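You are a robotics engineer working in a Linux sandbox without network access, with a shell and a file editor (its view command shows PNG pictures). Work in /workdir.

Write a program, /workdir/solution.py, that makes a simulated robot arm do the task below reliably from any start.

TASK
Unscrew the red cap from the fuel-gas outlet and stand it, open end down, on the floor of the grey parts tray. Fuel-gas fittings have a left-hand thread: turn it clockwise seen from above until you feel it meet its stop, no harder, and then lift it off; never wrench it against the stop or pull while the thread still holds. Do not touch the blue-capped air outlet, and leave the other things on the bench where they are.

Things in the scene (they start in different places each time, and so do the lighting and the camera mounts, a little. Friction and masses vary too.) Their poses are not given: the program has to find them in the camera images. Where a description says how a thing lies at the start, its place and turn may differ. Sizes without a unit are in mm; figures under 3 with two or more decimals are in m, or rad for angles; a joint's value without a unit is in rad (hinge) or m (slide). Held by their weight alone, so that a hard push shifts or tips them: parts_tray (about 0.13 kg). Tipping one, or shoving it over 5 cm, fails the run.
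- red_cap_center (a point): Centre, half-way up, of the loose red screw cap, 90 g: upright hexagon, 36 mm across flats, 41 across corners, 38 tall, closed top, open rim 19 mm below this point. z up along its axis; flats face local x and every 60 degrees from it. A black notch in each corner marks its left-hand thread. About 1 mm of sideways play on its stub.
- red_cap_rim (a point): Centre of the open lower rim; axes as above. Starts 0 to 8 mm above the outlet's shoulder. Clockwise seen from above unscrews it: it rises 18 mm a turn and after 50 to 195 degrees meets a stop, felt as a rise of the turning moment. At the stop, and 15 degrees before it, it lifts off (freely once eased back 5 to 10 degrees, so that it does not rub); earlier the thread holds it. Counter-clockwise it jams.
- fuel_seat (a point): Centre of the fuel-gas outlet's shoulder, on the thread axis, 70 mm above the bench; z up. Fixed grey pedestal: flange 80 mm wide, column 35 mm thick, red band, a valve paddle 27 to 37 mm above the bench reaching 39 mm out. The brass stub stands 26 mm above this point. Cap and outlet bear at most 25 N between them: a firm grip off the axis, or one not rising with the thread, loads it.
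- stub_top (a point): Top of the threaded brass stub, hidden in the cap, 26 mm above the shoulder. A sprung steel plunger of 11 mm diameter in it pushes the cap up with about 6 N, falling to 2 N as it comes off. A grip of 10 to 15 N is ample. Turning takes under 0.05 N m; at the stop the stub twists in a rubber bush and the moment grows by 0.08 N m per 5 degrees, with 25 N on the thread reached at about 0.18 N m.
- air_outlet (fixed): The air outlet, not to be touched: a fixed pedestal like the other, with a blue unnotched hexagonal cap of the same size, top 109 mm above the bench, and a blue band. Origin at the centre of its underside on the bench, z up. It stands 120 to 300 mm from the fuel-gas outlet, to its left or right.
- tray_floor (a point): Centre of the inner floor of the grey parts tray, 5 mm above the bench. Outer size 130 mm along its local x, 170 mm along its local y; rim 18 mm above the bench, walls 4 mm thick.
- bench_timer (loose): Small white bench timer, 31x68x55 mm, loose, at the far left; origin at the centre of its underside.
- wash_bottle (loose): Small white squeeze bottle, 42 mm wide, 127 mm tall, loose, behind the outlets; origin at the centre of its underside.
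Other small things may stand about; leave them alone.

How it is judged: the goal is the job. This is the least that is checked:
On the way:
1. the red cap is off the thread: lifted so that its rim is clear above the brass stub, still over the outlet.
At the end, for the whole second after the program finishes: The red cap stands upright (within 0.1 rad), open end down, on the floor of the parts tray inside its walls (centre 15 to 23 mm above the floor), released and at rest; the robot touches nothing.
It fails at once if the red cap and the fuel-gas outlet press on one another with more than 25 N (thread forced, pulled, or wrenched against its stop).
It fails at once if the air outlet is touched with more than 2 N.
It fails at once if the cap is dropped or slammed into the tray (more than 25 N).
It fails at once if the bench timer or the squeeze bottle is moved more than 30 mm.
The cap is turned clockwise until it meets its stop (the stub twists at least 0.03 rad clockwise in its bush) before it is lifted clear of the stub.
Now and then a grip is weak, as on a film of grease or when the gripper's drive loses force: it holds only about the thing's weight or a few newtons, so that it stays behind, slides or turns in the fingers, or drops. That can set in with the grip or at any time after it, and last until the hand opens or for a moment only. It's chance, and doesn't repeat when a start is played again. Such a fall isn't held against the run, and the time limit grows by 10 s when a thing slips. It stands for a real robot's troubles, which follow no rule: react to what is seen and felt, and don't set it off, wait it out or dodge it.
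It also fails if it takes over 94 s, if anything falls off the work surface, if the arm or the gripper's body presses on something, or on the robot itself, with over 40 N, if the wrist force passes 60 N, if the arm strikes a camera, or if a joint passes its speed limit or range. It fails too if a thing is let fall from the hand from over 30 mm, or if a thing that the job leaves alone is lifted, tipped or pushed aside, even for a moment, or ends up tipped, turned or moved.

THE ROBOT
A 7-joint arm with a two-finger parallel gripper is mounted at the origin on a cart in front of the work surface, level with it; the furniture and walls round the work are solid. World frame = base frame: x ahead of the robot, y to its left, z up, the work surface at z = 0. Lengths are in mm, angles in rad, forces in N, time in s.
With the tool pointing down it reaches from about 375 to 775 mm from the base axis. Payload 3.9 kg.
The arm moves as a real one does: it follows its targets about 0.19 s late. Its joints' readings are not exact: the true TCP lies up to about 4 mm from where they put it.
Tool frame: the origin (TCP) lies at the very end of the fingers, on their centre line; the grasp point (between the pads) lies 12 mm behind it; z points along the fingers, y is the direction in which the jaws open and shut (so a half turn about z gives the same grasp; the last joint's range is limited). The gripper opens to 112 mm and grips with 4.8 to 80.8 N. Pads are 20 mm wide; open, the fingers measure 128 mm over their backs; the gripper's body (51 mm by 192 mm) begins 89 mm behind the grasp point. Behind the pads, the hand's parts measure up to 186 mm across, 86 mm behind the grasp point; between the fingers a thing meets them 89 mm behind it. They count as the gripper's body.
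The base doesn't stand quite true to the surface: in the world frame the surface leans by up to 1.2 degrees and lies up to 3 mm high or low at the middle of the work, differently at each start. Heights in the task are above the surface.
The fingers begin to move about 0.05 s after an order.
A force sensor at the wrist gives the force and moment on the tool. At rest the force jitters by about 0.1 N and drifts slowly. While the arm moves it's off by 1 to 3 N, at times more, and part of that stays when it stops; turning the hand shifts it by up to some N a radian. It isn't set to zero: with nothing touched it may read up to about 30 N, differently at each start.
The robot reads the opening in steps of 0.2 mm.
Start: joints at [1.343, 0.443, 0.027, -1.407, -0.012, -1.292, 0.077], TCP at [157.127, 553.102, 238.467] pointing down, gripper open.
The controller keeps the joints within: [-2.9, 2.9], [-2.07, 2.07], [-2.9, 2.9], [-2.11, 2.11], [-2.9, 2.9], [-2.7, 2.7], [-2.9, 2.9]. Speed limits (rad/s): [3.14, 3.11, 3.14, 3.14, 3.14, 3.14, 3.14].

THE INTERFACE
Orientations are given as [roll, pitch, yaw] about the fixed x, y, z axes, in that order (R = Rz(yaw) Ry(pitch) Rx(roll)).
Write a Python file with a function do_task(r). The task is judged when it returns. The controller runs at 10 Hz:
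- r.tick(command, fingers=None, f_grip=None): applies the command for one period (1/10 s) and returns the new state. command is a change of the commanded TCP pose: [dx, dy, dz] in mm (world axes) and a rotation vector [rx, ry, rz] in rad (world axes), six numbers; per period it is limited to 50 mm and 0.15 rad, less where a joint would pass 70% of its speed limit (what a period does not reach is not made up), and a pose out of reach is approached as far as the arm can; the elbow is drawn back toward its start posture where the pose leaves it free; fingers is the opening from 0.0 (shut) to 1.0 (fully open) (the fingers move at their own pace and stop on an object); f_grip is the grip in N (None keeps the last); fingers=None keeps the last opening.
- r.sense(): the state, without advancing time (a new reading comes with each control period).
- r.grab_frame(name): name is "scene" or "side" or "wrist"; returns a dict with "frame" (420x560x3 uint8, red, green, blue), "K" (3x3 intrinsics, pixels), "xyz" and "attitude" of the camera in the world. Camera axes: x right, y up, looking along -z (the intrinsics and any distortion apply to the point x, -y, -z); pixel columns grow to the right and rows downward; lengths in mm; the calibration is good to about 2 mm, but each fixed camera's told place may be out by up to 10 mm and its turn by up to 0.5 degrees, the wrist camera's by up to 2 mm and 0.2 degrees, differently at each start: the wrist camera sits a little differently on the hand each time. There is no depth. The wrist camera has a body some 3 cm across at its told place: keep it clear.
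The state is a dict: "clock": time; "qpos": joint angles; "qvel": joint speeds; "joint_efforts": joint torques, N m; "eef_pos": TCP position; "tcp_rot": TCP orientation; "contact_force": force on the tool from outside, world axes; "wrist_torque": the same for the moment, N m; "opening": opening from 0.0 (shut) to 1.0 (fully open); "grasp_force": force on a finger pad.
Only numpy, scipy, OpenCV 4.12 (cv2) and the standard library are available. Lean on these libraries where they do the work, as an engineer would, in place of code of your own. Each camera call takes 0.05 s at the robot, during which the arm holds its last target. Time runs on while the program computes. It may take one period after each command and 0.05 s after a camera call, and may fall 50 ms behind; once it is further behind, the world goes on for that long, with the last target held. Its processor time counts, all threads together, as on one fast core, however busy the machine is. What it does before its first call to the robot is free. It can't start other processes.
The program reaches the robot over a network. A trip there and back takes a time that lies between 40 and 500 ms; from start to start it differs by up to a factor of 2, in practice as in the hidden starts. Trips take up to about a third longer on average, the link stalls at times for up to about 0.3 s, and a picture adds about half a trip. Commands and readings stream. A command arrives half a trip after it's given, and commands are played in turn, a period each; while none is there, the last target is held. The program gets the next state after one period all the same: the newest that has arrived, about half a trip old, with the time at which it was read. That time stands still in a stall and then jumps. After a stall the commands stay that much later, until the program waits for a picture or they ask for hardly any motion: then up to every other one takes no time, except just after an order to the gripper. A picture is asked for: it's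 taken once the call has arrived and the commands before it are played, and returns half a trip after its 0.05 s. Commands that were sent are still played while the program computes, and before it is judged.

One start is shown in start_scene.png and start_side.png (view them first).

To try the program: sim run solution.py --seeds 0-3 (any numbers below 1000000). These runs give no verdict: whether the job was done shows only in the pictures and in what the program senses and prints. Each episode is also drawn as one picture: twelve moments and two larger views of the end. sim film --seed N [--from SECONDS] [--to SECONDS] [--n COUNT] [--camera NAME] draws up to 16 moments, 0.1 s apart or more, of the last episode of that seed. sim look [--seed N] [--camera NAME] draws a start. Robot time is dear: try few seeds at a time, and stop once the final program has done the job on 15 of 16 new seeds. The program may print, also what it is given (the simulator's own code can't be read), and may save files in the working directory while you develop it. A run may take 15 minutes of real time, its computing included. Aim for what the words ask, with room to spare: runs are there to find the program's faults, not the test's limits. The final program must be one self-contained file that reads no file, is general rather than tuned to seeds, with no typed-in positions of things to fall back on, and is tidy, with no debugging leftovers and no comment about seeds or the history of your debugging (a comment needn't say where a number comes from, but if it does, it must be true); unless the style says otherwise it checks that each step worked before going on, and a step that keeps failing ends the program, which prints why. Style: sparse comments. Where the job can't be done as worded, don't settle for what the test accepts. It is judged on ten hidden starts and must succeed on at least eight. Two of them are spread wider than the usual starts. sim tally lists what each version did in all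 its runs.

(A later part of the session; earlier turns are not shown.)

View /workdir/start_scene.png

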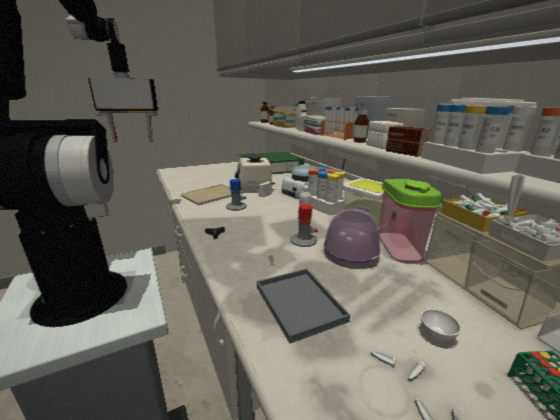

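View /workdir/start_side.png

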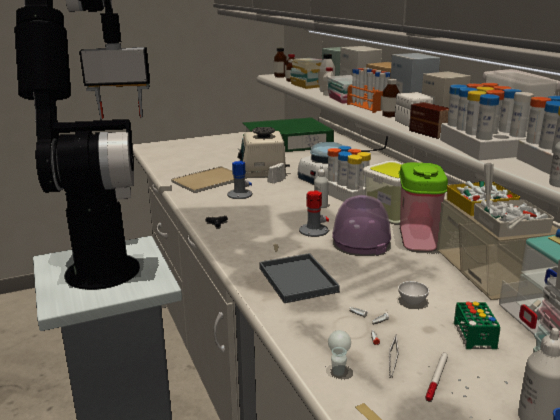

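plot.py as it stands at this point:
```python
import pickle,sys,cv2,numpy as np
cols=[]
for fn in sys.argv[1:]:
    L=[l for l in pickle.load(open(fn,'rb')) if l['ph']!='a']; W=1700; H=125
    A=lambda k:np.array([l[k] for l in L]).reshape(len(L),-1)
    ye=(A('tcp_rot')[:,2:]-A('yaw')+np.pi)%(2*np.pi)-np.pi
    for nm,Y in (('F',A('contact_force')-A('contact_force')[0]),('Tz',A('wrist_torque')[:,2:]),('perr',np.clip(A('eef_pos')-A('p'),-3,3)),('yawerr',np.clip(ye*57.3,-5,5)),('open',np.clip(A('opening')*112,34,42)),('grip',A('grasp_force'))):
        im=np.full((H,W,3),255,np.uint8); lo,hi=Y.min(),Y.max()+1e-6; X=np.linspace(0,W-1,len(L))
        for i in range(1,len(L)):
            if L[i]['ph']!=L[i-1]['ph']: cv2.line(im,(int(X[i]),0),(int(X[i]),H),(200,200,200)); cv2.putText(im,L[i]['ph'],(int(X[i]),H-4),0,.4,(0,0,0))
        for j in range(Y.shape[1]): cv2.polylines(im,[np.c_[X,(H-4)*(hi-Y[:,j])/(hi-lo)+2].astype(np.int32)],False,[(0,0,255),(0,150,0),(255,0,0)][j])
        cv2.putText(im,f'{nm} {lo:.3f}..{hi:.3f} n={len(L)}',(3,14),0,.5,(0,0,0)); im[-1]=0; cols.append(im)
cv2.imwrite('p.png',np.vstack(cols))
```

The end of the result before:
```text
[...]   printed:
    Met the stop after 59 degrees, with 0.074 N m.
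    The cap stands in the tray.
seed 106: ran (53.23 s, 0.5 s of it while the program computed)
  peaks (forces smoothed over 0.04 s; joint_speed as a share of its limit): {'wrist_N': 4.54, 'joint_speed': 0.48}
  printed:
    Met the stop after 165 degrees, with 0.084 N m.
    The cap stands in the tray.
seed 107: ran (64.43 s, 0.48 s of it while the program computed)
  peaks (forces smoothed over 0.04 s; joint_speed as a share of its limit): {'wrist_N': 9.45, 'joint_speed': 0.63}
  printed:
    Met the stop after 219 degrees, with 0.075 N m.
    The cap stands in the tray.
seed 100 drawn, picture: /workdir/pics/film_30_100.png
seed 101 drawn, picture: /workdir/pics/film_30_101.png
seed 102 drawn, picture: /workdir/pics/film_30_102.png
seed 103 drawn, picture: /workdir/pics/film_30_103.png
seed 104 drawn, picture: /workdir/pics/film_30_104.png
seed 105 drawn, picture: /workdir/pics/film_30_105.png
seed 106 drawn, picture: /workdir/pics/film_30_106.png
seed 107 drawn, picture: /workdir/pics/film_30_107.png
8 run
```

```bash
cd /workdir; sim run solution.py --seeds 108-115; python3 -c "
import cv2,glob,numpy as np
I=[]
for s in range(100,116):
    im=cv2.imread(glob.glob(f'pics/film_*_{s}.png')[0])[675:]; im=cv2.resize(im,None,fx=.55,fy=.55,interpolation=cv2.INTER_AREA); cv2.putText(im,str(s),(5,30),0,.7,(0,255,0),2); I.append(im)
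I+=[I[0]*0]*2
cv2.imwrite('m.png',np.vstack([np.hstack(I[i:i+3]) for i in range(0,18,3)]))"
```

View /workdir/m.png

```text
seed 108: ran (44.23 s, 0.51 s of it while the program computed)
  peaks (forces smoothed over 0.04 s; joint_speed as a share of its limit): {'wrist_N': 5.53, 'joint_speed': 0.48}
  printed:
    Met the stop after 88 degrees, with 0.066 N m.
    The cap stands in the tray.
seed 109: ran (53.41 s, 0.5 s of it while the program computed)
  peaks (forces smoothed over 0.04 s; joint_speed as a share of its limit): {'wrist_N': 10.23, 'joint_speed': 0.5}
  printed:
    17.1 s: the grip on the cap is poor
    Met the stop after 123 degrees, with 0.064 N m.
    The cap stands in the tray.
seed 110: ran (49.19 s, 0.49 s of it while the program computed)
  peaks (forces smoothed over 0.04 s; joint_speed as a share of its limit): {'wrist_N': 21.36, 'joint_speed': 0.49}
  printed:
    Met the stop after 8 degrees, with 0.090 N m.
    21.7 s: the thread still holds the cap
    Met the stop after 51 degrees, with 0.064 N m.
    The cap stands in the tray.
seed 111: ran (45.04 s, 0.52 s of it while the program computed)
  peaks (forces smoothed over 0.04 s; joint_speed as a share of its limit): {'wrist_N': 8.54, 'joint_speed': 0.57}
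  printed:
    Met the stop after 67 degrees, with 0.073 N m.
    The cap stands in the tray.
seed 112: ran (46.63 s, 0.53 s of it while the program computed)
  peaks (forces smoothed over 0.04 s; joint_speed as a share of its limit): {'wrist_N': 10.47, 'joint_speed': 0.51}
  printed:
    Met the stop after 68 degrees, with 0.045 N m.
    The cap stands in the tray.
seed 113: ran (42.58 s, 0.48 s of it while the program computed)
  peaks (forces smoothed over 0.04 s; joint_speed as a share of its limit): {'wrist_N': 9.26, 'joint_speed': 0.45}
  printed:
    Met the stop after 72 degrees, with 0.071 N m.
    The cap stands in the tray.
seed 114: ran (46.85 s, 0.43 s of it while the program computed)
  peaks (forces smoothed over 0.04 s; joint_speed as a share of its limit): {'wrist_N': 8.21, 'joint_speed': 0.63}
  printed:
    Met the stop after 107 degrees, with 0.060 N m.
    The cap stands in the tray.
seed 115: ran (41.36 s, 0.44 s of it while the program computed)
  peaks (forces smoothed over 0.04 s; joint_speed as a share of its limit): {'wrist_N': 9.95, 'joint_speed': 0.52}
  printed:
    Met the stop after 86 degrees, with 0.055 N m.
    The cap stands in the tray.
seed 108 drawn, picture: /workdir/pics/film_38_108.png
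seed 109 drawn, picture: /workdir/pics/film_38_109.png
seed 110 drawn, picture: /workdir/pics/film_38_110.png
seed 111 drawn, picture: /workdir/pics/film_38_111.png
seed 112 drawn, picture: /workdir/pics/film_38_112.png
seed 113 drawn, picture: /workdir/pics/film_38_113.png
seed 114 drawn, picture: /workdir/pics/film_38_114.png
seed 115 drawn, picture: /workdir/pics/film_38_115.png
8 run
```

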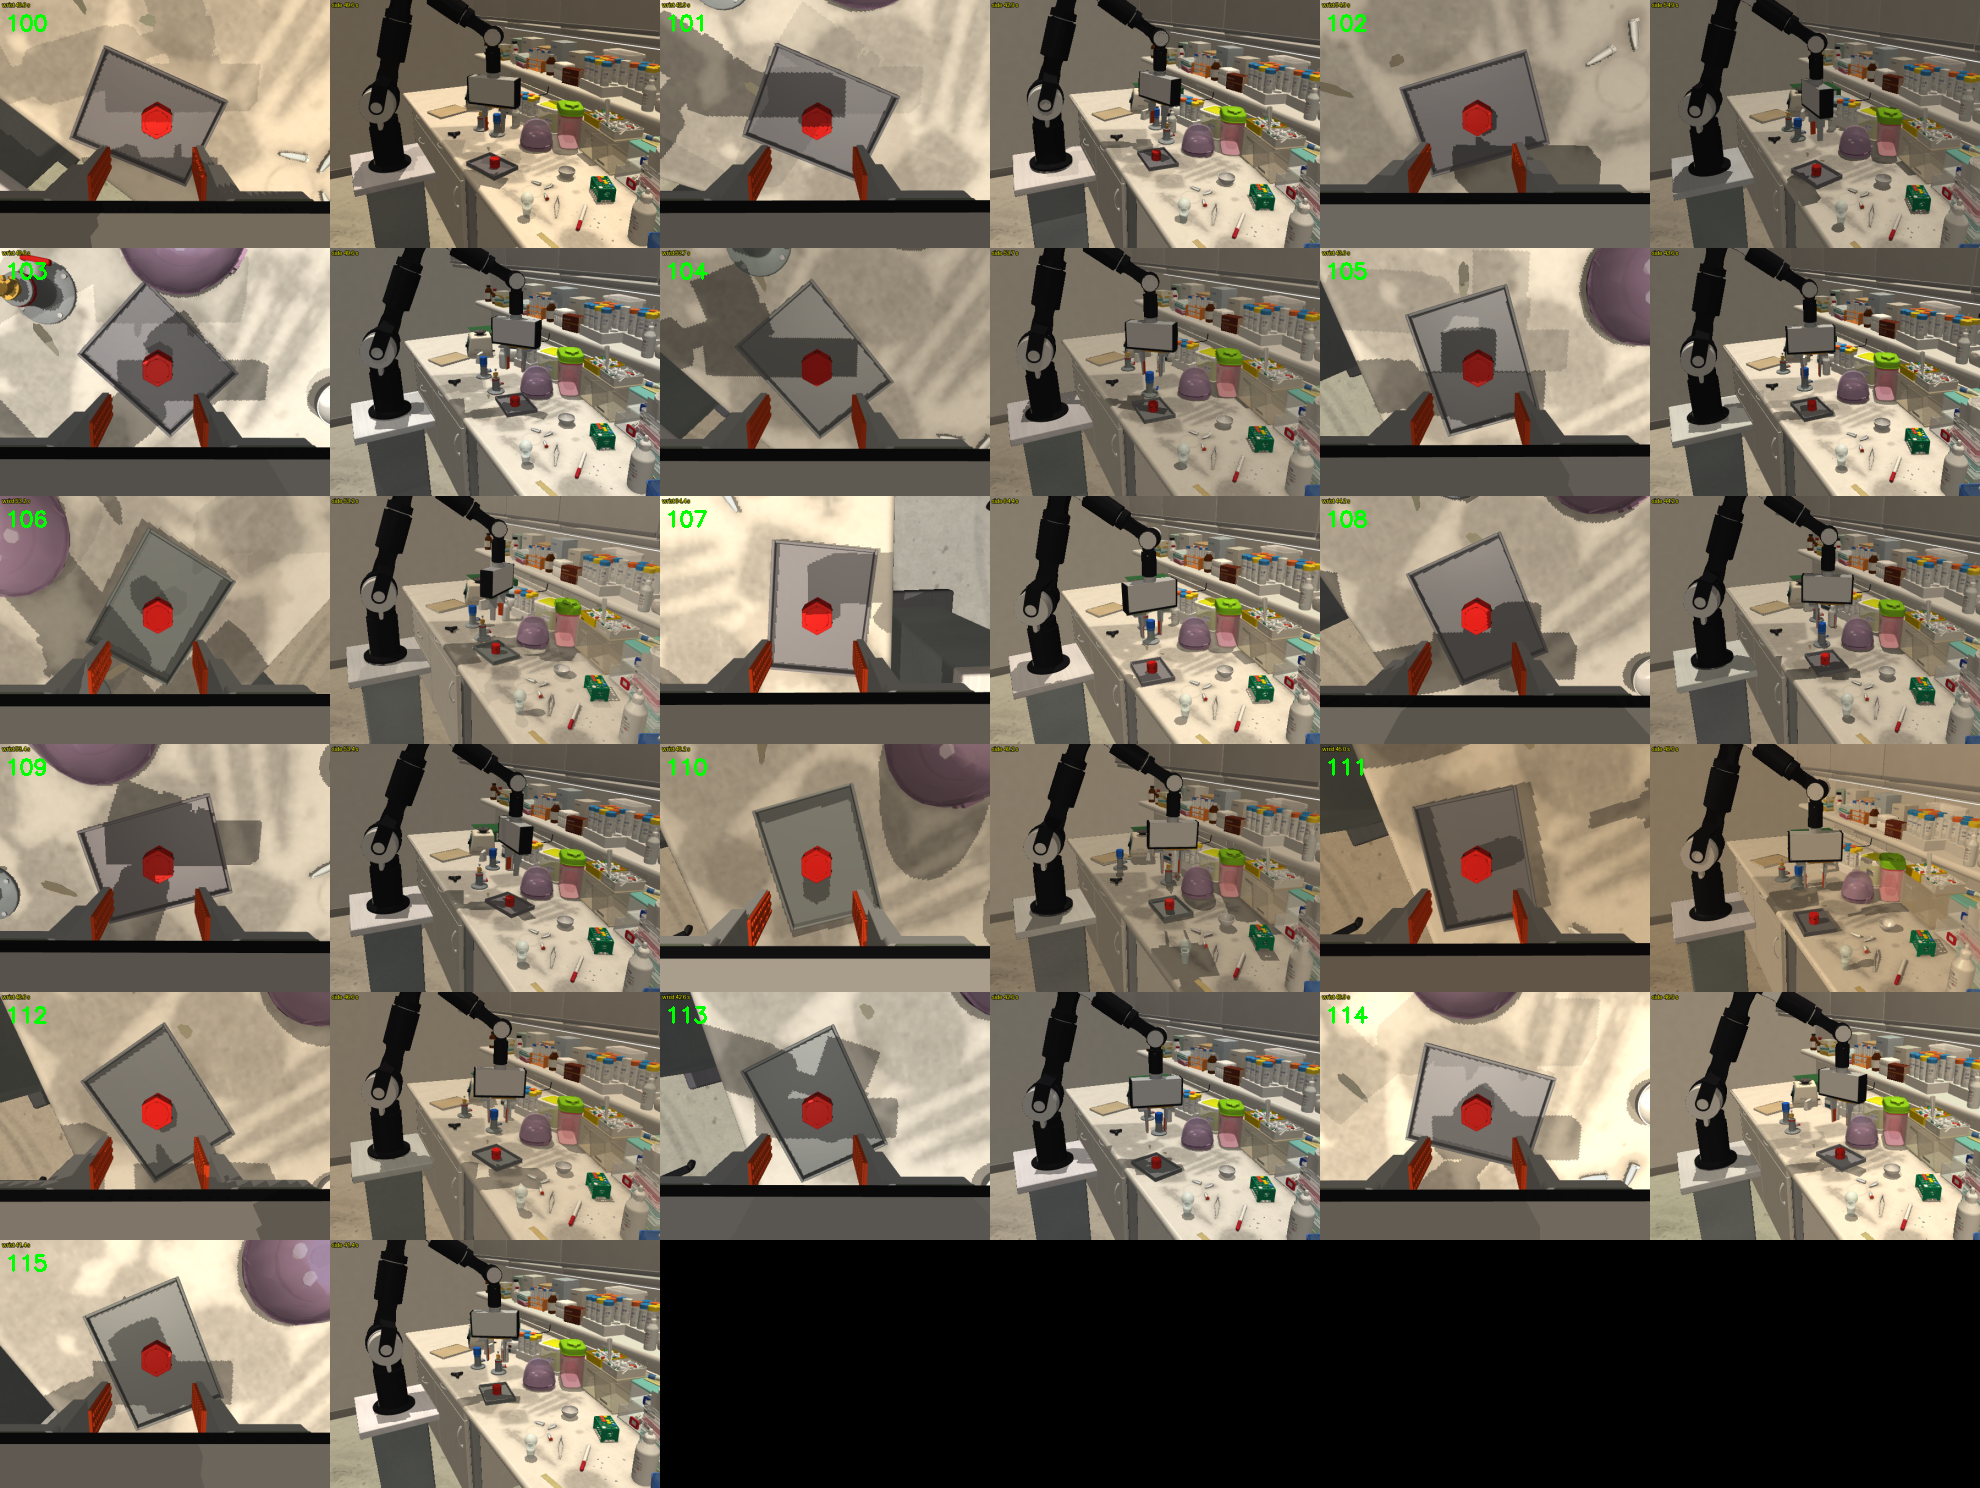

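```bash
cd /workdir; cat solution.py devtail.py > dev.py; sim run dev.py --seeds 110 | tee o.txt; sim run dev.py --seeds 112 | tee -a o.txt; F=$(grep ' id ' o.txt | awk '{print "d/l_"$2".pk"}'); python3 plot.py $F; python3 - $F <<'E'
import pickle,sys,numpy as np
np.set_printoptions(precision=2,suppress=True,linewidth=200)
for n,f in enumerate(sys.argv[1:]):
    L=pickle.load(open(f,'rb')); I=[i for i,l in enumerate(L) if l['ph']=='turn_to_stop']
    for l in (L[I[0]-16:I[0]+40] if n==0 else L[I[-1]-36:I[-1]]): print(l['ph'][:5],round(l['clock'],1),round(l['tcp_rot'][2]*57.3,1),l['p'],l['eef_pos'],l['contact_force'],round(l['wrist_torque'][2],3),round(l['grasp_force'],1),round(l['opening']*112,1))
    print()
E
```

```text
seed 110: ran (63.1 s, 0.47 s of it while the program computed)
  peaks (forces smoothed over 0.04 s; joint_speed as a share of its limit): {'wrist_N': 20.97, 'joint_speed': 0.49}
  printed:
    4.7 measure_tray ([ 447.39 -211.8     1.29], 0.00, 8.00) 
    7.6 fit_seated_cap (1.00, ([569.35  55.97  87.34], z[0. 0. 1.] y101), [0. 0. 0.]) 
    14.4 fit_seated_cap (0.90, ([569.38  51.71  92.46], z[0. 0. 1.] y101), [-0.64 -1.94  0.  ]) 
    19.3 s: the stop was not felt clearly
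    21.1 fit_seated_cap (0.93, ([569.62  51.92  93.25], z[0. 0. 1.] y106), [0. 0. 0.]) 
    Met the stop after 15 degrees, with 0.110 N m.
    26.7 turn_to_stop  F [-9.5  -3.63 -7.8 ] [-1.82  1.45  7.24] turned 15 peak 0.083
    29.1 s: the thread still holds the cap
    30.8 fit_seated_cap (0.93, ([568.18  51.71 100.85], z[0. 0. 1.] y107), [0. 0. 0.]) 
    40.1 s: the stop was not felt clearly
    41.6 fit_seated_cap (0.92, ([568.44  51.43 103.11], z[0. 0. 1.] y136), [0. 0. 0.]) 
    Met the stop after 76 degrees, with 0.083 N m.
    48.4 turn_to_stop  F [-0.71 -2.25 -1.67] [2.6  1.05 1.92] turned 76 peak 0.094
    50.6 slide 2.50 
    51.9 lift_off  F [-0.57 -0.78 -0.44] [1.02 0.26 0.56]
    55.1 slide 1.50 
    59.4 set_down  F [-1.25 -0.31 -1.29] [1.17 1.06 5.41] floor err 2.5
    61.5 fit_loose_cap (1.00, ([ 446.86 -211.3    22.09], z[-0.02 -0.    1.  ] y132)) 
    The cap stands in the tray.
    id 11804
seed 110 drawn, picture: /workdir/pics/film_39_110.png
1 run
seed 112: ran (53.35 s, 0.49 s of it while the program computed)
  peaks (forces smoothed over 0.04 s; joint_speed as a share of its limit): {'wrist_N': 7.45, 'joint_speed': 0.51}
  printed:
    4.8 measure_tray ([ 395.36 -219.85    1.49], 0.26, 8.00) 
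    7.8 fit_seated_cap (0.98, ([429.52 306.99  86.72], z[0. 0. 1.] y126), [0. 0. 0.]) 
    14.3 fit_seated_cap (0.91, ([432.06 305.27  91.33], z[0. 0. 1.] y127), [-1.73 -0.69  0.  ]) 
    29.4 s: the stop was not felt clearly
    31.3 fit_seated_cap (0.96, ([431.77 305.29  95.95], z[0. 0. 1.] y71), [0. 0. 0.]) 
    Met the stop after 80 degrees, with 0.063 N m.
    37.1 turn_to_stop  F [-0.73 -3.97 -4.58] [2.48 3.95 3.14] turned 80 peak 0.069
    39.5 slide 0.00 
    40.9 lift_off  F [-0.15 -0.73 -0.72] [0.67 0.23 0.51]
    45.7 slide -0.50 
    49.5 set_down  F [-0.29 -0.63 -0.15] [1.06 1.48 7.8 ] floor err 2.7
    51.7 fit_loose_cap (0.97, ([ 395.25 -218.87   24.67], z[-0.    0.02  1.  ] y132)) 
    The cap stands in the tray.
    id 15182
seed 112 drawn, picture: /workdir/pics/film_40_112.png
1 run
grip 16.1 101.2 [569.38  51.71  82.46] [569.4   52.08  84.78] [-4.33 -0.96 -1.43] 0.057 0.0 62.0
grip 16.2 101.2 [569.38  51.71  82.46] [569.29  52.05  83.62] [-4.23 -1.01 -1.16] 0.059 0.0 62.0
grip 16.3 101.2 [569.38  51.71  82.46] [568.78  51.97  83.03] [-4.54 -0.53 -1.03] 0.056 0.0 62.0
grip 16.4 101.2 [569.38  51.71  82.46] [568.1   51.83  82.56] [-4.46 -0.74 -0.99] 0.054 0.0 62.0
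grip 16.5 101.2 [569.38  51.71  82.46] [567.3   51.72  82.05] [-4.42 -0.9  -0.9 ] 0.042 0.0 62.0
grip 16.6 101.2 [569.38  51.71  82.46] [567.43  51.75  82.04] [-4.77 -0.9  -1.32] 0.061 0.0 62.0
grip 16.7 101.2 [569.38  51.71  82.46] [568.34  51.87  82.49] [-4.25 -0.99 -0.66] 0.06 0.0 55.2
grip 16.8 101.2 [569.38  51.71  82.46] [568.83  51.95  82.75] [-4.41 -0.71 -1.03] 0.059 0.0 45.5
grip 16.9 101.2 [569.38  51.71  82.46] [569.12  51.96  82.86] [-4.59 -0.71 -0.89] 0.058 0.0 41.2
grip 17.0 101.2 [569.38  51.71  82.46] [569.3   52.02  82.95] [-4.56 -0.68 -0.94] 0.069 0.0 38.1
grip 17.1 101.2 [569.38  51.71  82.46] [569.71  52.1   83.03] [-4.19 -0.73 -1.24] 0.054 12.9 36.0
grip 17.2 101.2 [569.38  51.71  82.46] [569.75  52.12  83.03] [-4.53 -0.75 -1.45] 0.063 12.9 36.0
grip 17.3 101.2 [569.38  51.71  82.46] [569.81  52.09  83.08] [-4.57 -0.78 -1.16] 0.072 13.0 36.0
grip 17.4 101.2 [569.38  51.71  82.46] [569.83  52.08  83.1 ] [-4.82 -0.87 -1.19] 0.077 13.0 36.0
grip 17.5 101.2 [569.38  51.71  82.46] [569.85  52.09  83.07] [-4.67 -0.88 -0.87] 0.064 13.0 36.0
grip 17.6 101.2 [569.38  51.71  82.46] [569.82  52.09  83.06] [-5.15 -0.86 -0.94] 0.072 13.0 36.0
turn_ 17.7 101.2 [569.38  51.71  82.51] [569.82  52.11  83.07] [-5.09 -0.78 -0.8 ] 0.068 13.0 36.0
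turn_ 17.8 101.1 [569.38  51.71  82.56] [569.82  52.12  83.05] [-5.27 -0.74 -0.8 ] 0.07 13.0 36.0
turn_ 17.9 100.5 [569.38  51.71  82.61] [569.87  52.15  83.07] [-5.74 -0.92 -0.93] 0.084 13.0 36.0
turn_ 18.0 99.6 [569.38  51.71  82.65] [569.88  52.13  83.09] [-5.79 -0.77 -1.71] 0.085 13.0 36.0
turn_ 18.1 98.8 [569.38  51.71  82.7 ] [569.88  52.13  83.15] [-5.33 -0.91 -2.27] 0.096 13.0 36.0
turn_ 18.2 97.9 [569.38  51.71  82.74] [569.84  52.15  83.19] [-4.87 -0.59 -2.27] 0.104 13.0 36.0
turn_ 18.3 96.9 [569.38  51.71  82.74] [569.81  52.13  83.22] [-4.69 -1.1  -2.33] 0.102 13.0 36.0
turn_ 18.4 96.4 [569.38  51.71  82.74] [569.82  52.07  83.31] [-4.57 -1.1  -2.22] 0.095 13.0 36.0
turn_ 18.5 96.9 [569.38  51.71  82.74] [569.79  52.06  83.31] [-4.24 -0.97 -2.13] 0.095 13.0 36.0
turn_ 18.6 97.9 [569.38  51.71  82.74] [569.79  52.06  83.32] [-3.37 -0.85 -2.04] 0.074 13.0 36.0
turn_ 18.7 99.3 [569.38  51.71  82.74] [569.69  52.87  83.26] [-3.69 -1.67 -1.39] 0.063 13.0 36.0
turn_ 18.8 100.9 [569.38  51.71  82.74] [569.58  53.52  83.1 ] [-5.93 -2.17 -0.38] 0.044 13.0 36.0
turn_ 18.9 102.4 [569.38  51.71  82.74] [569.65  53.51  82.88] [-7.87 -1.48 -0.39] 0.055 13.0 36.0
turn_ 19.0 103.9 [569.33  51.71  82.74] [569.56  53.18  82.39] [-5.04 -1.06 -0.04] 0.06 13.0 36.0
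turn_ 19.1 105.4 [569.33  51.71  82.74] [569.47  52.81  81.98] [-1.79  0.24 -0.41] 0.076 13.0 36.0
turn_ 19.2 106.6 [569.36  51.71  82.74] [569.41  52.62  81.68] [-1.56  0.86 -1.98] 0.07 13.0 36.0
turn_ 19.3 107.3 [569.39  51.71  82.74] [569.37  52.55  82.1 ] [-1.6   0.18 -2.7 ] 0.074 13.0 36.0
let_g 19.4 107.6 [569.39  51.71  82.74] [569.39  52.54  82.51] [-2.51  0.22 -2.7 ] 0.061 13.0 36.0
let_g 19.5 107.7 [569.39  51.71  82.74] [569.41  52.52  82.69] [-4.79 -0.38 -1.18] 0.079 0.0 36.5
let_g 19.6 107.7 [569.39  51.71  82.74] [569.41  51.04  82.92] [-4.88 -0.69 -1.27] 0.07 0.0 45.5
let_g 19.7 107.6 [569.39  51.71  82.74] [569.26  49.3   83.06] [-4.45 -1.21 -1.35] 0.061 0.0 57.5
let_g 19.8 107.5 [569.39  51.71  82.74] [568.82  49.83  83.11] [-4.65 -1.2  -1.22] 0.078 0.0 61.3
let_g 19.9 107.6 [569.39  51.71  85.07] [568.42  50.67  83.16] [-4.68 -0.59 -1.26] 0.074 0.0 62.0
let_g 20.0 107.6 [569.39  51.71  91.78] [568.14  51.21  83.2 ] [-4.83 -0.59 -1.13] 0.067 0.0 62.0
let_g 20.1 107.6 [569.39  51.71 102.06] [568.18  51.62  83.45] [-4.52 -0.59 -1.21] 0.074 0.0 62.0
let_g 20.2 107.6 [569.39  51.71 114.66] [569.17  51.99  85.37] [-4.2  -0.9  -1.91] 0.072 0.0 62.0
let_g 20.3 107.6 [569.39  51.71 128.08] [568.99  51.99  91.28] [-4.91 -0.7  -1.91] 0.075 0.0 62.0
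let_g 20.4 107.6 [569.39  51.71 140.69] [569.3   51.98 101.14] [-4.98 -0.99 -0.97] 0.065 0.0 62.0
let_g 20.5 107.6 [569.39  51.71 150.96] [569.64  52.05 113.34] [-4.55 -0.83 -1.29] 0.073 0.0 62.0
let_g 20.6 107.6 [569.39  51.71 157.67] [569.86  52.05 126.31] [-4.72 -1.22 -1.12] 0.078 0.0 62.0
let_g 20.7 107.6 [569.39  51.71 160.  ] [569.97  52.08 138.54] [-4.14 -0.46 -1.19] 0.067 0.0 62.0
let_g 20.8 107.6 [569.38  51.71 160.  ] [570.    52.06 148.67] [-3.78 -0.32 -1.1 ] 0.071 0.0 62.0
let_g 20.9 107.6 [569.38  51.71 160.  ] [569.94  52.09 155.53] [-4.65 -0.84 -1.13] 0.061 0.0 62.0
let_g 21.0 107.6 [569.38  51.71 160.  ] [569.75  52.02 158.81] [-4.6  -0.96 -1.62] 0.079 0.0 62.0
let_g 21.1 107.6 [569.38  51.71 160.  ] [569.5   52.05 159.83] [-4.6  -1.04 -1.13] 0.073 0.0 62.0
let_g 21.4 107.6 [569.38  51.71 160.  ] [569.44  52.02 160.55] [-4.69 -0.89 -1.15] 0.066 0.0 62.0
let_g 21.5 107.6 [569.38  51.71 160.  ] [569.48  52.04 160.65] [-4.61 -1.03 -1.16] 0.068 0.0 62.0
let_g 21.6 107.5 [569.38  51.71 158.88] [569.51  52.12 160.81] [-4.87 -0.86 -1.23] 0.069 0.0 62.0
let_g 21.7 106.9 [569.38  51.71 155.6 ] [569.55  51.99 161.15] [-4.61 -0.81 -1.55] 0.077 0.0 62.0
let_g 21.8 106.5 [569.38  51.71 150.35] [569.3   51.91 161.21] [-4.93 -0.98 -1.13] 0.071 0.0 62.0

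grip 33.5 70.9 [432.06 305.27  85.95] [432.32 305.52  86.79] [ 8.41 -1.5  -5.88] 0.254 0.0 62.0
grip 33.6 70.9 [432.06 305.27  85.95] [432.3  305.5   86.72] [ 8.43 -1.43 -5.6 ] 0.251 0.0 62.0
grip 33.7 70.9 [432.06 305.27  85.95] [432.24 305.55  86.66] [ 8.52 -1.81 -5.46] 0.253 0.0 56.8
grip 33.8 70.9 [432.06 305.27  85.95] [432.03 305.91  86.59] [ 8.32 -1.28 -5.7 ] 0.25 0.0 46.4
grip 33.9 70.9 [432.06 305.27  85.95] [432.02 305.92  86.56] [ 8.33 -1.28 -5.8 ] 0.25 0.0 41.4
grip 34.0 70.9 [432.06 305.27  85.95] [431.98 305.94  86.55] [ 8.48 -1.33 -5.54] 0.251 0.0 38.4
grip 34.1 70.9 [432.06 305.27  85.95] [432.   305.95  86.55] [ 8.11 -1.19 -5.63] 0.252 13.0 36.0
grip 34.2 70.9 [432.06 305.27  85.95] [432.03 305.94  86.58] [ 8.35 -1.44 -5.67] 0.248 13.0 36.0
grip 34.3 70.9 [432.06 305.27  85.95] [432.03 305.95  86.58] [ 8.35 -1.45 -5.61] 0.244 13.0 36.0
grip 34.4 70.9 [432.06 305.27  85.95] [431.99 305.96  86.56] [ 8.39 -1.41 -5.75] 0.255 13.0 36.0
grip 34.5 70.9 [432.06 305.27  85.95] [432.01 305.93  86.54] [ 8.44 -1.47 -5.72] 0.254 13.0 36.0
grip 34.6 70.9 [432.06 305.27  85.95] [432.02 305.93  86.55] [ 8.37 -1.36 -5.64] 0.248 13.0 36.0
turn_ 34.7 70.9 [432.06 305.27  86.  ] [432.   305.94  86.56] [ 8.42 -1.46 -5.59] 0.254 13.0 36.0
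turn_ 34.8 70.9 [432.06 305.27  86.05] [431.98 305.93  86.56] [ 8.34 -1.39 -5.75] 0.259 13.0 36.0
turn_ 34.9 70.4 [432.06 305.27  86.1 ] [431.75 306.22  86.51] [ 8.81 -2.33 -5.42] 0.251 13.0 36.0
turn_ 35.0 69.5 [432.06 305.27  86.14] [431.44 306.14  86.04] [ 8.86 -0.42 -5.21] 0.261 13.0 36.0
turn_ 35.1 68.5 [432.06 305.27  86.18] [431.62 305.11  85.72] [ 9.24  1.49 -4.94] 0.283 13.0 36.0
turn_ 35.2 67.6 [432.06 305.31  86.23] [431.65 304.91  85.64] [10.85  2.59 -4.99] 0.297 13.0 36.0
turn_ 35.3 66.7 [432.08 305.38  86.28] [431.72 304.98  85.79] [ 9.71  1.24 -7.03] 0.301 13.0 36.0
turn_ 35.4 65.9 [432.08 305.42  86.32] [431.94 305.15  85.96] [ 8.34  0.23 -6.4 ] 0.284 13.0 36.0
turn_ 35.5 65.0 [432.08 305.43  86.36] [432.31 305.39  86.26] [ 8.47 -0.82 -6.06] 0.278 13.0 36.0
turn_ 35.6 64.1 [432.08 305.43  86.41] [432.37 305.43  86.5 ] [ 8.92 -0.81 -6.69] 0.293 13.0 36.0
turn_ 35.7 63.2 [432.08 305.43  86.45] [432.39 305.48  86.64] [ 9.65 -1.15 -8.12] 0.316 13.0 36.0
turn_ 35.8 62.3 [432.08 305.43  86.48] [432.35 305.54  86.71] [ 9.91 -1.24 -8.98] 0.321 13.0 36.0
turn_ 35.9 61.4 [432.08 305.43  86.48] [432.35 305.55  86.81] [10.4  -1.53 -8.64] 0.335 13.0 36.0
turn_ 36.0 60.5 [432.09 305.43  86.48] [432.3  305.58  86.87] [ 10.34  -1.8  -10.01] 0.342 13.0 36.0
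turn_ 36.1 59.9 [432.1  305.43  86.48] [432.32 305.58  86.92] [ 10.28  -1.27 -10.22] 0.339 13.0 36.0
turn_ 36.1 60.0 [432.1  305.43  86.48] [432.3  305.6   86.95] [ 10.34  -1.49 -10.08] 0.34 13.0 36.0
turn_ 36.3 61.2 [432.11 305.43  86.48] [431.93 306.07  86.83] [ 9.67 -3.11 -5.03] 0.32 13.0 36.0
turn_ 36.4 62.7 [432.11 305.43  86.48] [431.6  306.78  86.41] [ 7.64 -5.33 -2.85] 0.299 13.0 36.0
turn_ 36.5 64.2 [432.11 305.38  86.48] [431.65 306.93  85.76] [ 8.4  -3.31 -2.5 ] 0.294 13.0 36.0
turn_ 36.6 65.7 [432.11 305.38  86.48] [431.46 306.64  85.58] [10.69 -0.93 -5.95] 0.276 13.0 36.0
turn_ 36.7 67.2 [432.13 305.38  86.48] [431.41 306.31  86.01] [ 9.6  -0.87 -5.66] 0.276 13.0 36.0
turn_ 36.8 68.7 [432.13 305.38  86.48] [431.48 306.    86.52] [ 8.78 -2.08 -5.87] 0.261 13.0 36.0
turn_ 36.9 70.0 [432.13 305.38  86.48] [431.57 305.67  86.75] [ 8.82 -1.64 -7.24] 0.26 13.0 36.0
turn_ 37.0 70.9 [432.13 305.38  86.48] [431.79 305.53  86.87] [ 8.87 -1.48 -7.26] 0.257 13.0 36.0
```

View /workdir/p.png

```bash
cd /workdir; python3 - <<'E'
import pickle,sys,numpy as np
np.set_printoptions(precision=2,suppress=True,linewidth=200)
for f,a,b in (('11804',23.6,29.3),('11804',37.4,39.6),('15182',26.8,29.)):
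    for l in pickle.load(open(f'd/l_{f}.pk','rb')):
      if a<l['clock']<b: print(l['ph'][:5],round(l['clock'],1),round(l['tcp_rot'][2]*57.3,1),l['p'],l['eef_pos'],l['contact_force'],round(l['wrist_torque'][2],3),round(l['opening']*112,1))
    print()
E
```

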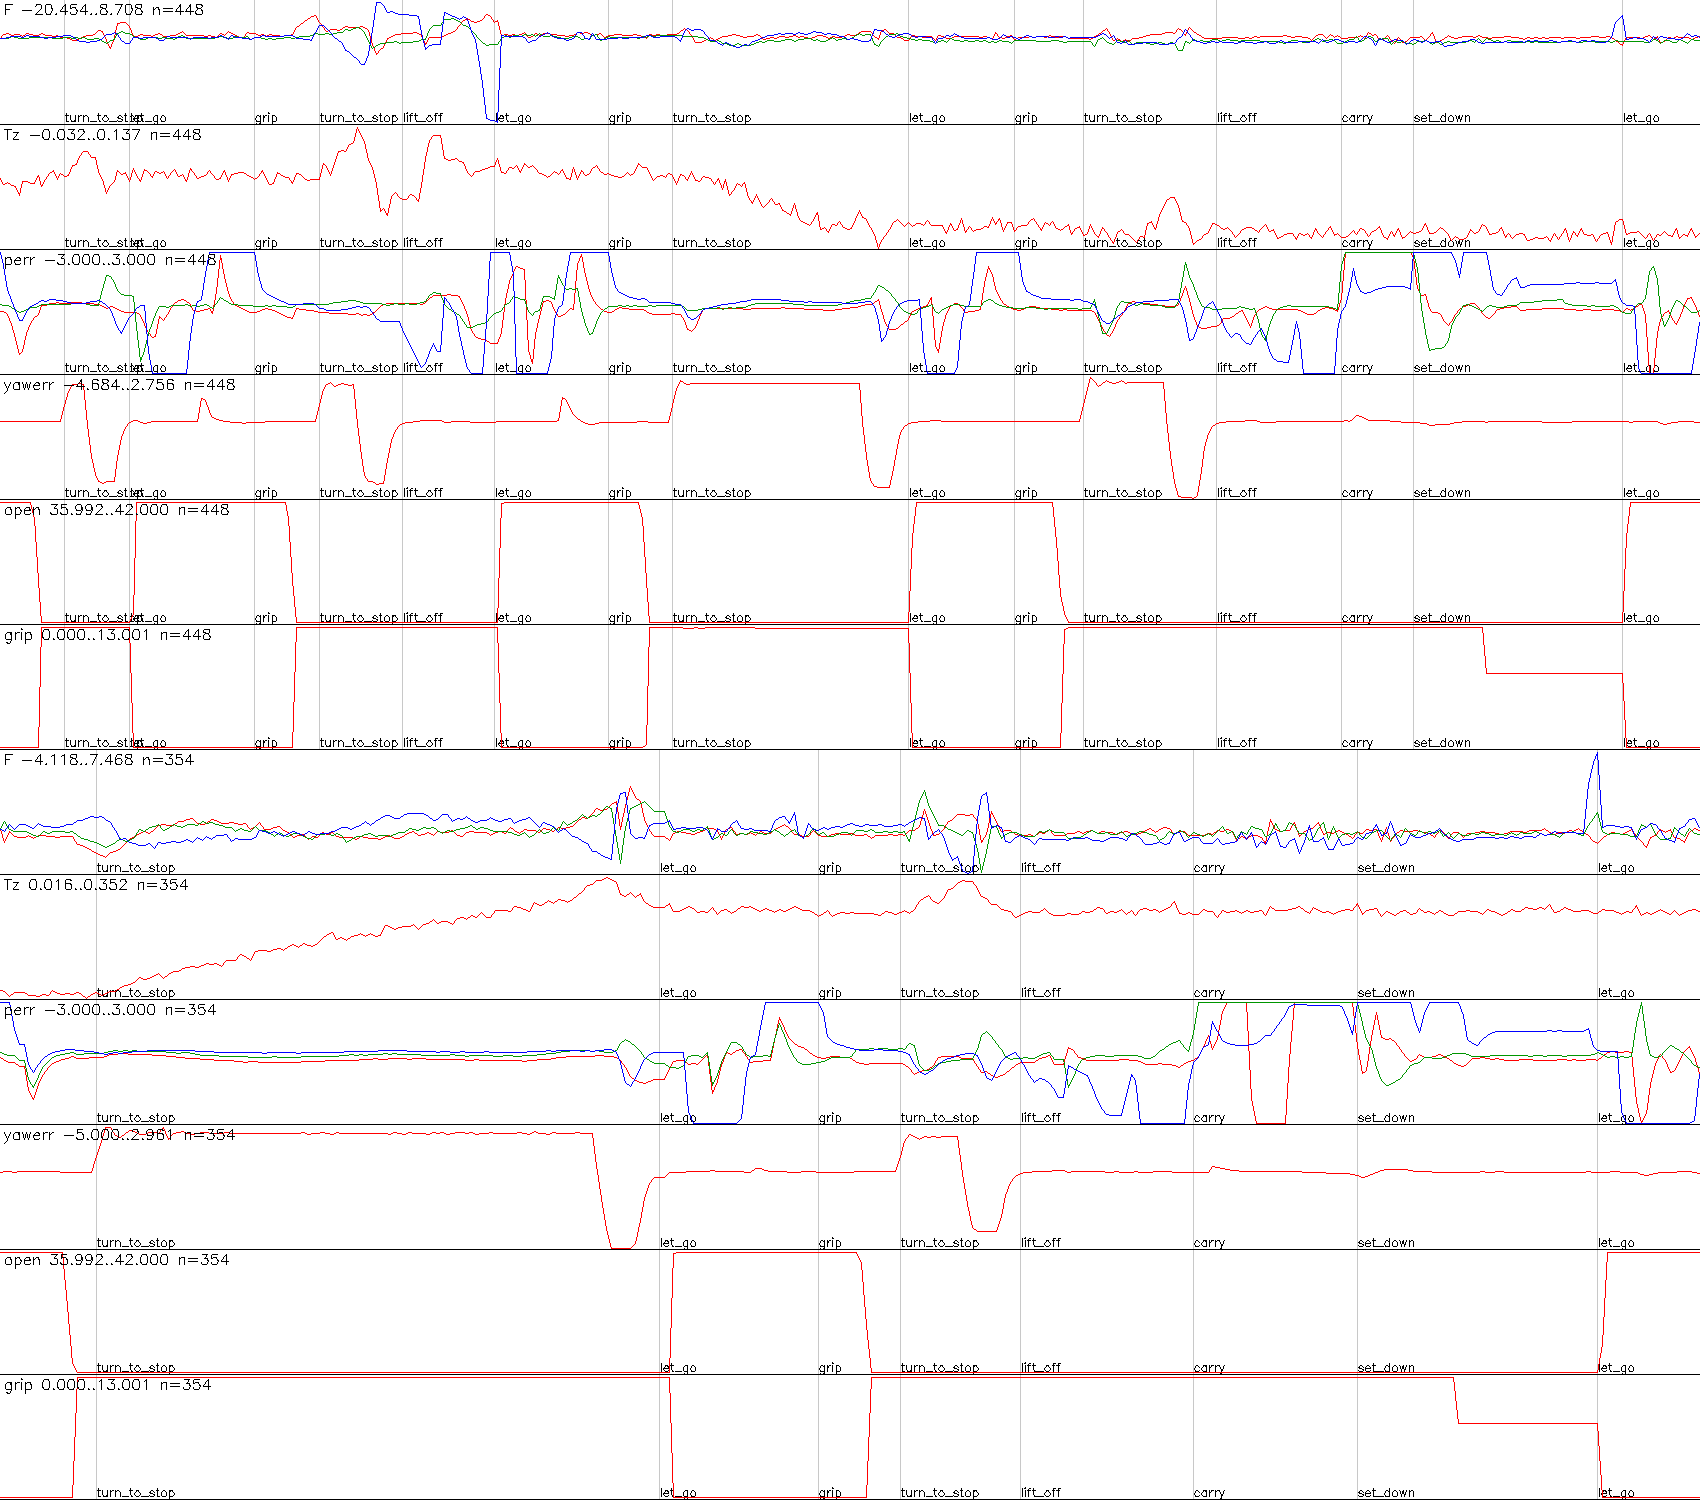

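```text
grip 23.7 106.2 [569.38  51.71  83.25] [569.2   51.98  83.72] [-4.53 -0.75 -0.82] 0.066 45.5
grip 23.8 106.2 [569.38  51.71  83.25] [569.11  51.95  83.66] [-4.62 -0.78 -0.66] 0.066 41.2
grip 23.9 106.2 [569.38  51.71  83.25] [569.07  51.97  83.64] [-4.4  -0.92 -0.79] 0.058 38.1
grip 24.0 106.2 [569.38  51.71  83.25] [569.56  52.12  83.64] [-2.67 -0.72 -1.38] 0.071 36.0
grip 24.1 106.2 [569.38  51.71  83.25] [569.53  52.12  83.65] [-1.9  -0.38 -1.4 ] 0.07 36.0
grip 24.2 106.2 [569.38  51.71  83.25] [569.51  52.13  83.68] [-1.15 -0.4  -1.72] 0.065 36.0
grip 24.3 106.2 [569.38  51.71  83.25] [569.49  52.12  83.7 ] [-0.74 -0.34 -1.77] 0.063 36.0
grip 24.4 106.2 [569.38  51.71  83.25] [569.47  52.11  83.7 ] [-0.15 -0.1  -1.91] 0.064 36.0
grip 24.5 106.2 [569.38  51.71  83.25] [569.45  52.11  83.63] [0.28 0.22 0.11] 0.063 36.0
turn_ 24.6 106.2 [569.46  51.71  83.3 ] [569.45  52.1   83.52] [-1.54  0.07  1.66] 0.064 36.0
turn_ 24.7 106.2 [569.5   51.71  83.35] [569.48  52.11  83.53] [-2.78  0.1   1.59] 0.086 36.0
turn_ 24.8 105.5 [569.51  51.71  83.4 ] [569.5   52.13  83.52] [-3.66  0.36  1.06] 0.081 36.0
turn_ 24.9 104.7 [569.51  51.71  83.45] [569.47  52.18  83.54] [-3.18  0.12 -0.11] 0.07 36.0
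turn_ 25.0 103.7 [569.51  51.71  83.49] [569.46  52.2   83.59] [-3.24  0.37 -1.19] 0.086 36.0
turn_ 25.1 102.8 [569.51  51.71  83.54] [569.46  52.22  83.65] [-3.52  0.53 -1.95] 0.103 36.0
turn_ 25.2 102.0 [569.51  51.71  83.58] [569.47  52.26  83.71] [-2.89  0.63 -2.76] 0.104 36.0
turn_ 25.3 101.0 [569.52  51.71  83.61] [569.46  52.26  83.76] [-2.43  1.18 -4.39] 0.102 36.0
turn_ 25.4 100.0 [569.53  51.73  83.61] [569.46  52.31  83.82] [-2.8   0.98 -4.73] 0.113 36.0
turn_ 25.5 99.2 [569.54  51.75  83.6 ] [569.46  52.33  83.86] [-2.73  1.42 -5.76] 0.116 36.0
turn_ 25.6 98.2 [569.55  51.77  83.6 ] [569.48  52.34  83.91] [-2.6   1.67 -6.41] 0.137 36.0
turn_ 25.7 97.7 [569.57  51.81  83.6 ] [569.44  52.29  83.87] [-2.59  1.29 -7.63] 0.124 36.0
turn_ 25.8 98.0 [569.58  51.83  83.6 ] [569.48  52.28  83.89] [-2.8   0.54 -7.69] 0.118 36.0
turn_ 25.9 99.1 [569.59  51.84  83.6 ] [569.44  52.3   83.84] [-3.55 -1.52 -5.33] 0.09 36.0
turn_ 26.0 100.7 [569.59  51.84  83.6 ] [569.53  52.3   83.62] [-6.75 -3.42  0.59] 0.081 36.0
turn_ 26.1 102.0 [569.57  51.82  83.6 ] [569.65  52.26  83.31] [-9.22 -2.67  7.24] 0.057 36.0
turn_ 26.2 103.6 [569.5   51.81  83.6 ] [569.82  52.27  83.15] [-7.95 -2.15  7.35] 0.019 36.0
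turn_ 26.3 105.1 [569.45  51.81  83.6 ] [569.87  52.22  83.16] [-7.48 -2.08  6.48] 0.024 36.0
turn_ 26.4 106.5 [569.42  51.81  83.6 ] [569.85  52.18  83.17] [-5.45 -1.92  4.9 ] 0.013 36.0
turn_ 26.5 107.8 [569.42  51.81  83.6 ] [569.86  52.2   83.17] [-4.95 -1.92  4.96] 0.04 36.0
turn_ 26.6 108.4 [569.42  51.81  83.6 ] [569.84  52.26  83.17] [-4.46 -1.64  4.67] 0.046 36.0
turn_ 26.7 108.7 [569.42  51.81  83.6 ] [569.86  52.23  83.18] [-4.31 -2.05  4.37] 0.039 36.0
lift_ 26.8 108.8 [569.42  51.81  84.  ] [569.85  52.23  83.18] [-4.22 -1.97  4.26] 0.036 36.0
lift_ 26.9 108.9 [569.42  51.81  84.4 ] [569.84  52.26  83.16] [-4.28 -1.78  4.28] 0.036 36.0
lift_ 27.0 108.9 [569.42  51.81  84.8 ] [569.85  52.22  83.16] [-4.09 -1.79  4.08] 0.043 36.0
lift_ 27.1 108.9 [569.42  51.81  85.2 ] [569.84  52.2   83.15] [-4.   -1.55  4.08] 0.04 36.0
lift_ 27.2 109.0 [569.42  51.81  85.6 ] [569.86  52.25  83.18] [-4.07 -1.65  3.91] 0.034 36.0
lift_ 27.3 109.0 [569.42  51.81  86.  ] [569.83  52.28  83.3 ] [-4.69 -1.29 -0.01] 0.055 36.0
lift_ 27.4 109.1 [569.42  51.81  86.4 ] [569.92  52.35  83.9 ] [-6.83 -1.14 -4.  ] 0.093 36.0
lift_ 27.5 109.1 [569.4   51.81  86.8 ] [570.12  52.66  84.84] [-5.2   1.26 -3.11] 0.119 36.0
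lift_ 27.6 109.0 [569.4   51.83  87.2 ] [570.23  52.81  85.68] [-5.2   2.24 -2.84] 0.126 36.0
lift_ 27.6 109.0 [569.4   51.88  87.6 ] [570.23  52.81  85.68] [-5.2   2.24 -2.84] 0.126 36.0
lift_ 27.6 109.0 [569.4   51.88  87.6 ] [570.23  52.81  85.68] [-5.2   2.24 -2.84] 0.126 36.0
lift_ 27.9 108.9 [569.4   51.88  87.6 ] [570.26  52.28  88.35] [-4.54  3.72  4.82] 0.093 36.0
lift_ 28.0 108.9 [569.4   51.96  88.  ] [570.29  52.18  88.5 ] [-4.04  3.59  4.46] 0.09 36.0
lift_ 28.1 109.0 [569.4   52.04  88.4 ] [570.25  52.09  88.57] [-3.83  3.92  3.87] 0.092 36.0
lift_ 28.2 109.0 [569.4   52.12  88.8 ] [570.23  52.07  88.62] [-3.11  3.44  3.63] 0.092 36.0
lift_ 28.3 108.9 [569.4  52.2  89.8] [570.19  52.07  88.7 ] [-2.19  3.06  3.13] 0.089 36.0
lift_ 28.4 108.9 [569.42  52.26  90.8 ] [569.84  51.79  88.84] [-1.04  2.14  3.88] 0.088 36.0
lift_ 28.5 108.9 [569.47  52.31  91.8 ] [569.32  51.56  89.03] [-0.45  1.95  3.02] 0.073 36.0
lift_ 28.6 108.9 [569.54  52.34  92.8 ] [568.67  51.6   89.3 ] [-1.19  1.04  0.23] 0.068 36.0
lift_ 28.7 108.9 [569.59  52.36  93.8 ] [568.4   51.71  90.  ] [-1.62 -0.01 -1.59] 0.075 36.0
lift_ 28.8 108.9 [569.63  52.36  94.8 ] [568.33  51.75  90.85] [-1.38 -0.99 -6.08] 0.075 36.0
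lift_ 28.9 108.9 [569.67  52.36  95.2 ] [568.34  51.81  91.43] [ -0.79  -1.92 -12.31] 0.078 36.0
lift_ 29.0 108.9 [569.67  52.36  92.32] [568.26  51.87  91.81] [  0.36  -2.58 -20.64] 0.079 36.0
lift_ 29.1 108.9 [569.67  52.36  89.43] [568.14  52.1   92.59] [ -0.03  -2.31 -21.32] 0.081 36.0
let_g 29.2 108.9 [569.67  52.36  89.43] [568.12  52.3   93.52] [ -1.59  -2.33 -21.09] 0.082 36.0
let_g 29.3 108.9 [569.67  52.36  89.43] [568.12  52.35  93.54] [ -0.92  -2.41 -21.81] 0.093 36.0

turn_ 37.4 79.3 [569.36  51.69  92.32] [569.55  52.09  92.87] [-4.89 -1.06 -0.16] 0.006 36.0
turn_ 37.5 78.4 [569.36  51.69  92.36] [569.51  52.05  92.88] [-5.14 -0.93 -0.42] 0.003 36.0
turn_ 37.6 77.6 [569.36  51.69  92.4 ] [569.52  52.05  92.93] [-5.26 -0.96 -0.3 ] -0.001 36.0
turn_ 37.7 76.7 [569.36  51.69  92.45] [569.52  52.04  92.96] [-5.   -1.47  0.14] 0.006 36.0
turn_ 37.8 75.8 [569.36  51.69  92.49] [569.49  52.04  92.99] [-4.7  -1.17 -0.02] 0.017 36.0
turn_ 37.9 75.0 [569.36  51.69  92.53] [569.5   52.02  93.05] [-4.65 -1.62 -0.11] -0.007 36.0
turn_ 38.0 74.1 [569.36  51.69  92.58] [569.48  52.03  93.09] [-4.81 -1.54 -0.45] -0.003 36.0
turn_ 38.1 73.2 [569.36  51.69  92.62] [569.47  52.02  93.13] [-5.25 -1.16 -0.13] -0.01 36.0
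turn_ 38.2 72.4 [569.36  51.69  92.66] [569.48  52.06  93.16] [-4.91 -0.79 -0.44] 0.0 36.0
turn_ 38.3 71.5 [569.36  51.69  92.71] [569.49  52.05  93.19] [-5.2  -1.43 -0.47] -0.0 36.0
turn_ 38.4 70.6 [569.36  51.69  92.75] [569.52  52.09  93.23] [-5.03 -1.06 -0.9 ] 0.005 36.0
turn_ 38.5 69.8 [569.36  51.69  92.79] [569.54  52.16  93.25] [-4.81 -0.85 -0.98] -0.003 36.0
turn_ 38.6 68.9 [569.36  51.69  92.84] [569.58  52.18  93.29] [-4.48 -1.28 -1.63] -0.007 36.0
turn_ 38.7 68.1 [569.36  51.69  92.88] [569.63  52.26  93.33] [-4.62 -0.91 -1.51] -0.005 36.0
turn_ 38.8 67.2 [569.36  51.69  92.92] [569.63  52.29  93.39] [-4.54 -0.12 -1.59] 0.007 36.0
turn_ 38.9 66.3 [569.36  51.7   92.97] [569.66  52.31  93.45] [-4.    0.34 -1.89] 0.02 36.0
turn_ 39.0 65.5 [569.36  51.71  92.97] [569.72  52.36  93.48] [-3.65 -0.14 -2.28] 0.011 36.0
turn_ 39.1 64.8 [569.36  51.72  92.97] [569.74  52.4   93.51] [-3.75  0.03 -2.05] 0.008 36.0
turn_ 39.2 64.9 [569.36  51.73  92.97] [569.74  52.41  93.5 ] [-3.64 -0.   -1.83] -0.003 36.0
turn_ 39.3 66.0 [569.36  51.74  92.97] [569.84  52.75  93.26] [-4.89 -2.27  0.64] -0.014 36.0
turn_ 39.4 67.5 [569.36  51.74  92.97] [569.99  53.07  92.55] [-5.5  -2.97  0.39] -0.032 36.0
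turn_ 39.5 69.0 [569.36  51.74  92.97] [569.43  53.03  91.54] [-3.32 -1.69  0.56] -0.022 36.0

turn_ 26.8 69.8 [432.03 305.27  84.26] [432.15 305.6   84.8 ] [ 8.81 -1.94 -4.86] 0.257 36.0
turn_ 26.9 69.2 [432.03 305.27  84.29] [432.15 305.63  84.84] [ 8.82 -1.67 -5.34] 0.281 36.0
turn_ 27.0 68.5 [432.03 305.27  84.32] [432.18 305.65  84.88] [ 8.68 -1.2  -5.89] 0.274 36.0
turn_ 27.1 67.9 [432.03 305.27  84.36] [432.18 305.69  84.91] [ 8.99 -1.57 -5.34] 0.276 36.0
turn_ 27.2 67.2 [432.03 305.27  84.39] [432.2  305.72  84.96] [ 8.97 -1.5  -5.58] 0.286 36.0
turn_ 27.3 66.6 [432.03 305.27  84.42] [432.23 305.7   84.98] [ 8.76 -0.96 -5.74] 0.277 36.0
turn_ 27.4 65.9 [432.03 305.27  84.45] [432.26 305.78  85.05] [ 9.1  -1.24 -6.3 ] 0.291 36.0
turn_ 27.5 65.3 [432.03 305.27  84.49] [432.29 305.81  85.08] [ 8.98 -0.41 -5.95] 0.288 36.0
turn_ 27.6 64.6 [432.03 305.27  84.52] [432.32 305.83  85.12] [ 9.15 -0.76 -6.25] 0.282 36.0
turn_ 27.7 64.0 [432.03 305.27  84.55] [432.32 305.85  85.14] [ 9.26 -0.48 -6.7 ] 0.291 36.0
turn_ 27.8 63.4 [432.03 305.27  84.58] [432.33 305.86  85.16] [ 9.73 -0.25 -6.84] 0.301 36.0
turn_ 27.9 62.7 [432.03 305.28  84.62] [432.34 305.87  85.17] [10.06  0.26 -7.24] 0.313 36.0
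turn_ 28.0 62.1 [432.03 305.29  84.65] [432.35 305.87  85.22] [ 9.97 -0.14 -7.36] 0.329 36.0
turn_ 28.1 61.4 [432.03 305.3   84.68] [432.35 305.86  85.24] [10.48  0.13 -8.15] 0.332 36.0
turn_ 28.2 60.8 [432.04 305.31  84.68] [432.37 305.9   85.29] [10.92  0.07 -8.17] 0.342 36.0
turn_ 28.3 60.1 [432.05 305.33  84.68] [432.38 305.87  85.3 ] [10.78  0.44 -8.56] 0.342 36.0
turn_ 28.4 59.6 [432.06 305.35  84.68] [432.38 305.85  85.31] [10.88  0.98 -8.74] 0.352 36.0
turn_ 28.5 59.5 [432.08 305.38  84.68] [432.35 305.86  85.3 ] [11.28  0.78 -8.88] 0.345 36.0
turn_ 28.6 60.5 [432.1  305.41  84.68] [432.33 306.02  85.17] [11.65 -2.04 -4.04] 0.338 36.0
turn_ 28.7 62.0 [432.13 305.41  84.68] [432.25 306.34  84.65] [ 8.96 -4.42 -2.59] 0.304 36.0
turn_ 28.8 63.3 [432.13 305.39  84.68] [431.89 306.53  83.7 ] [11.22 -0.95 -2.52] 0.297 36.0
turn_ 28.9 64.9 [432.16 305.39  84.68] [431.48 306.38  83.49] [13.06  0.78 -6.4 ] 0.308 36.0
```

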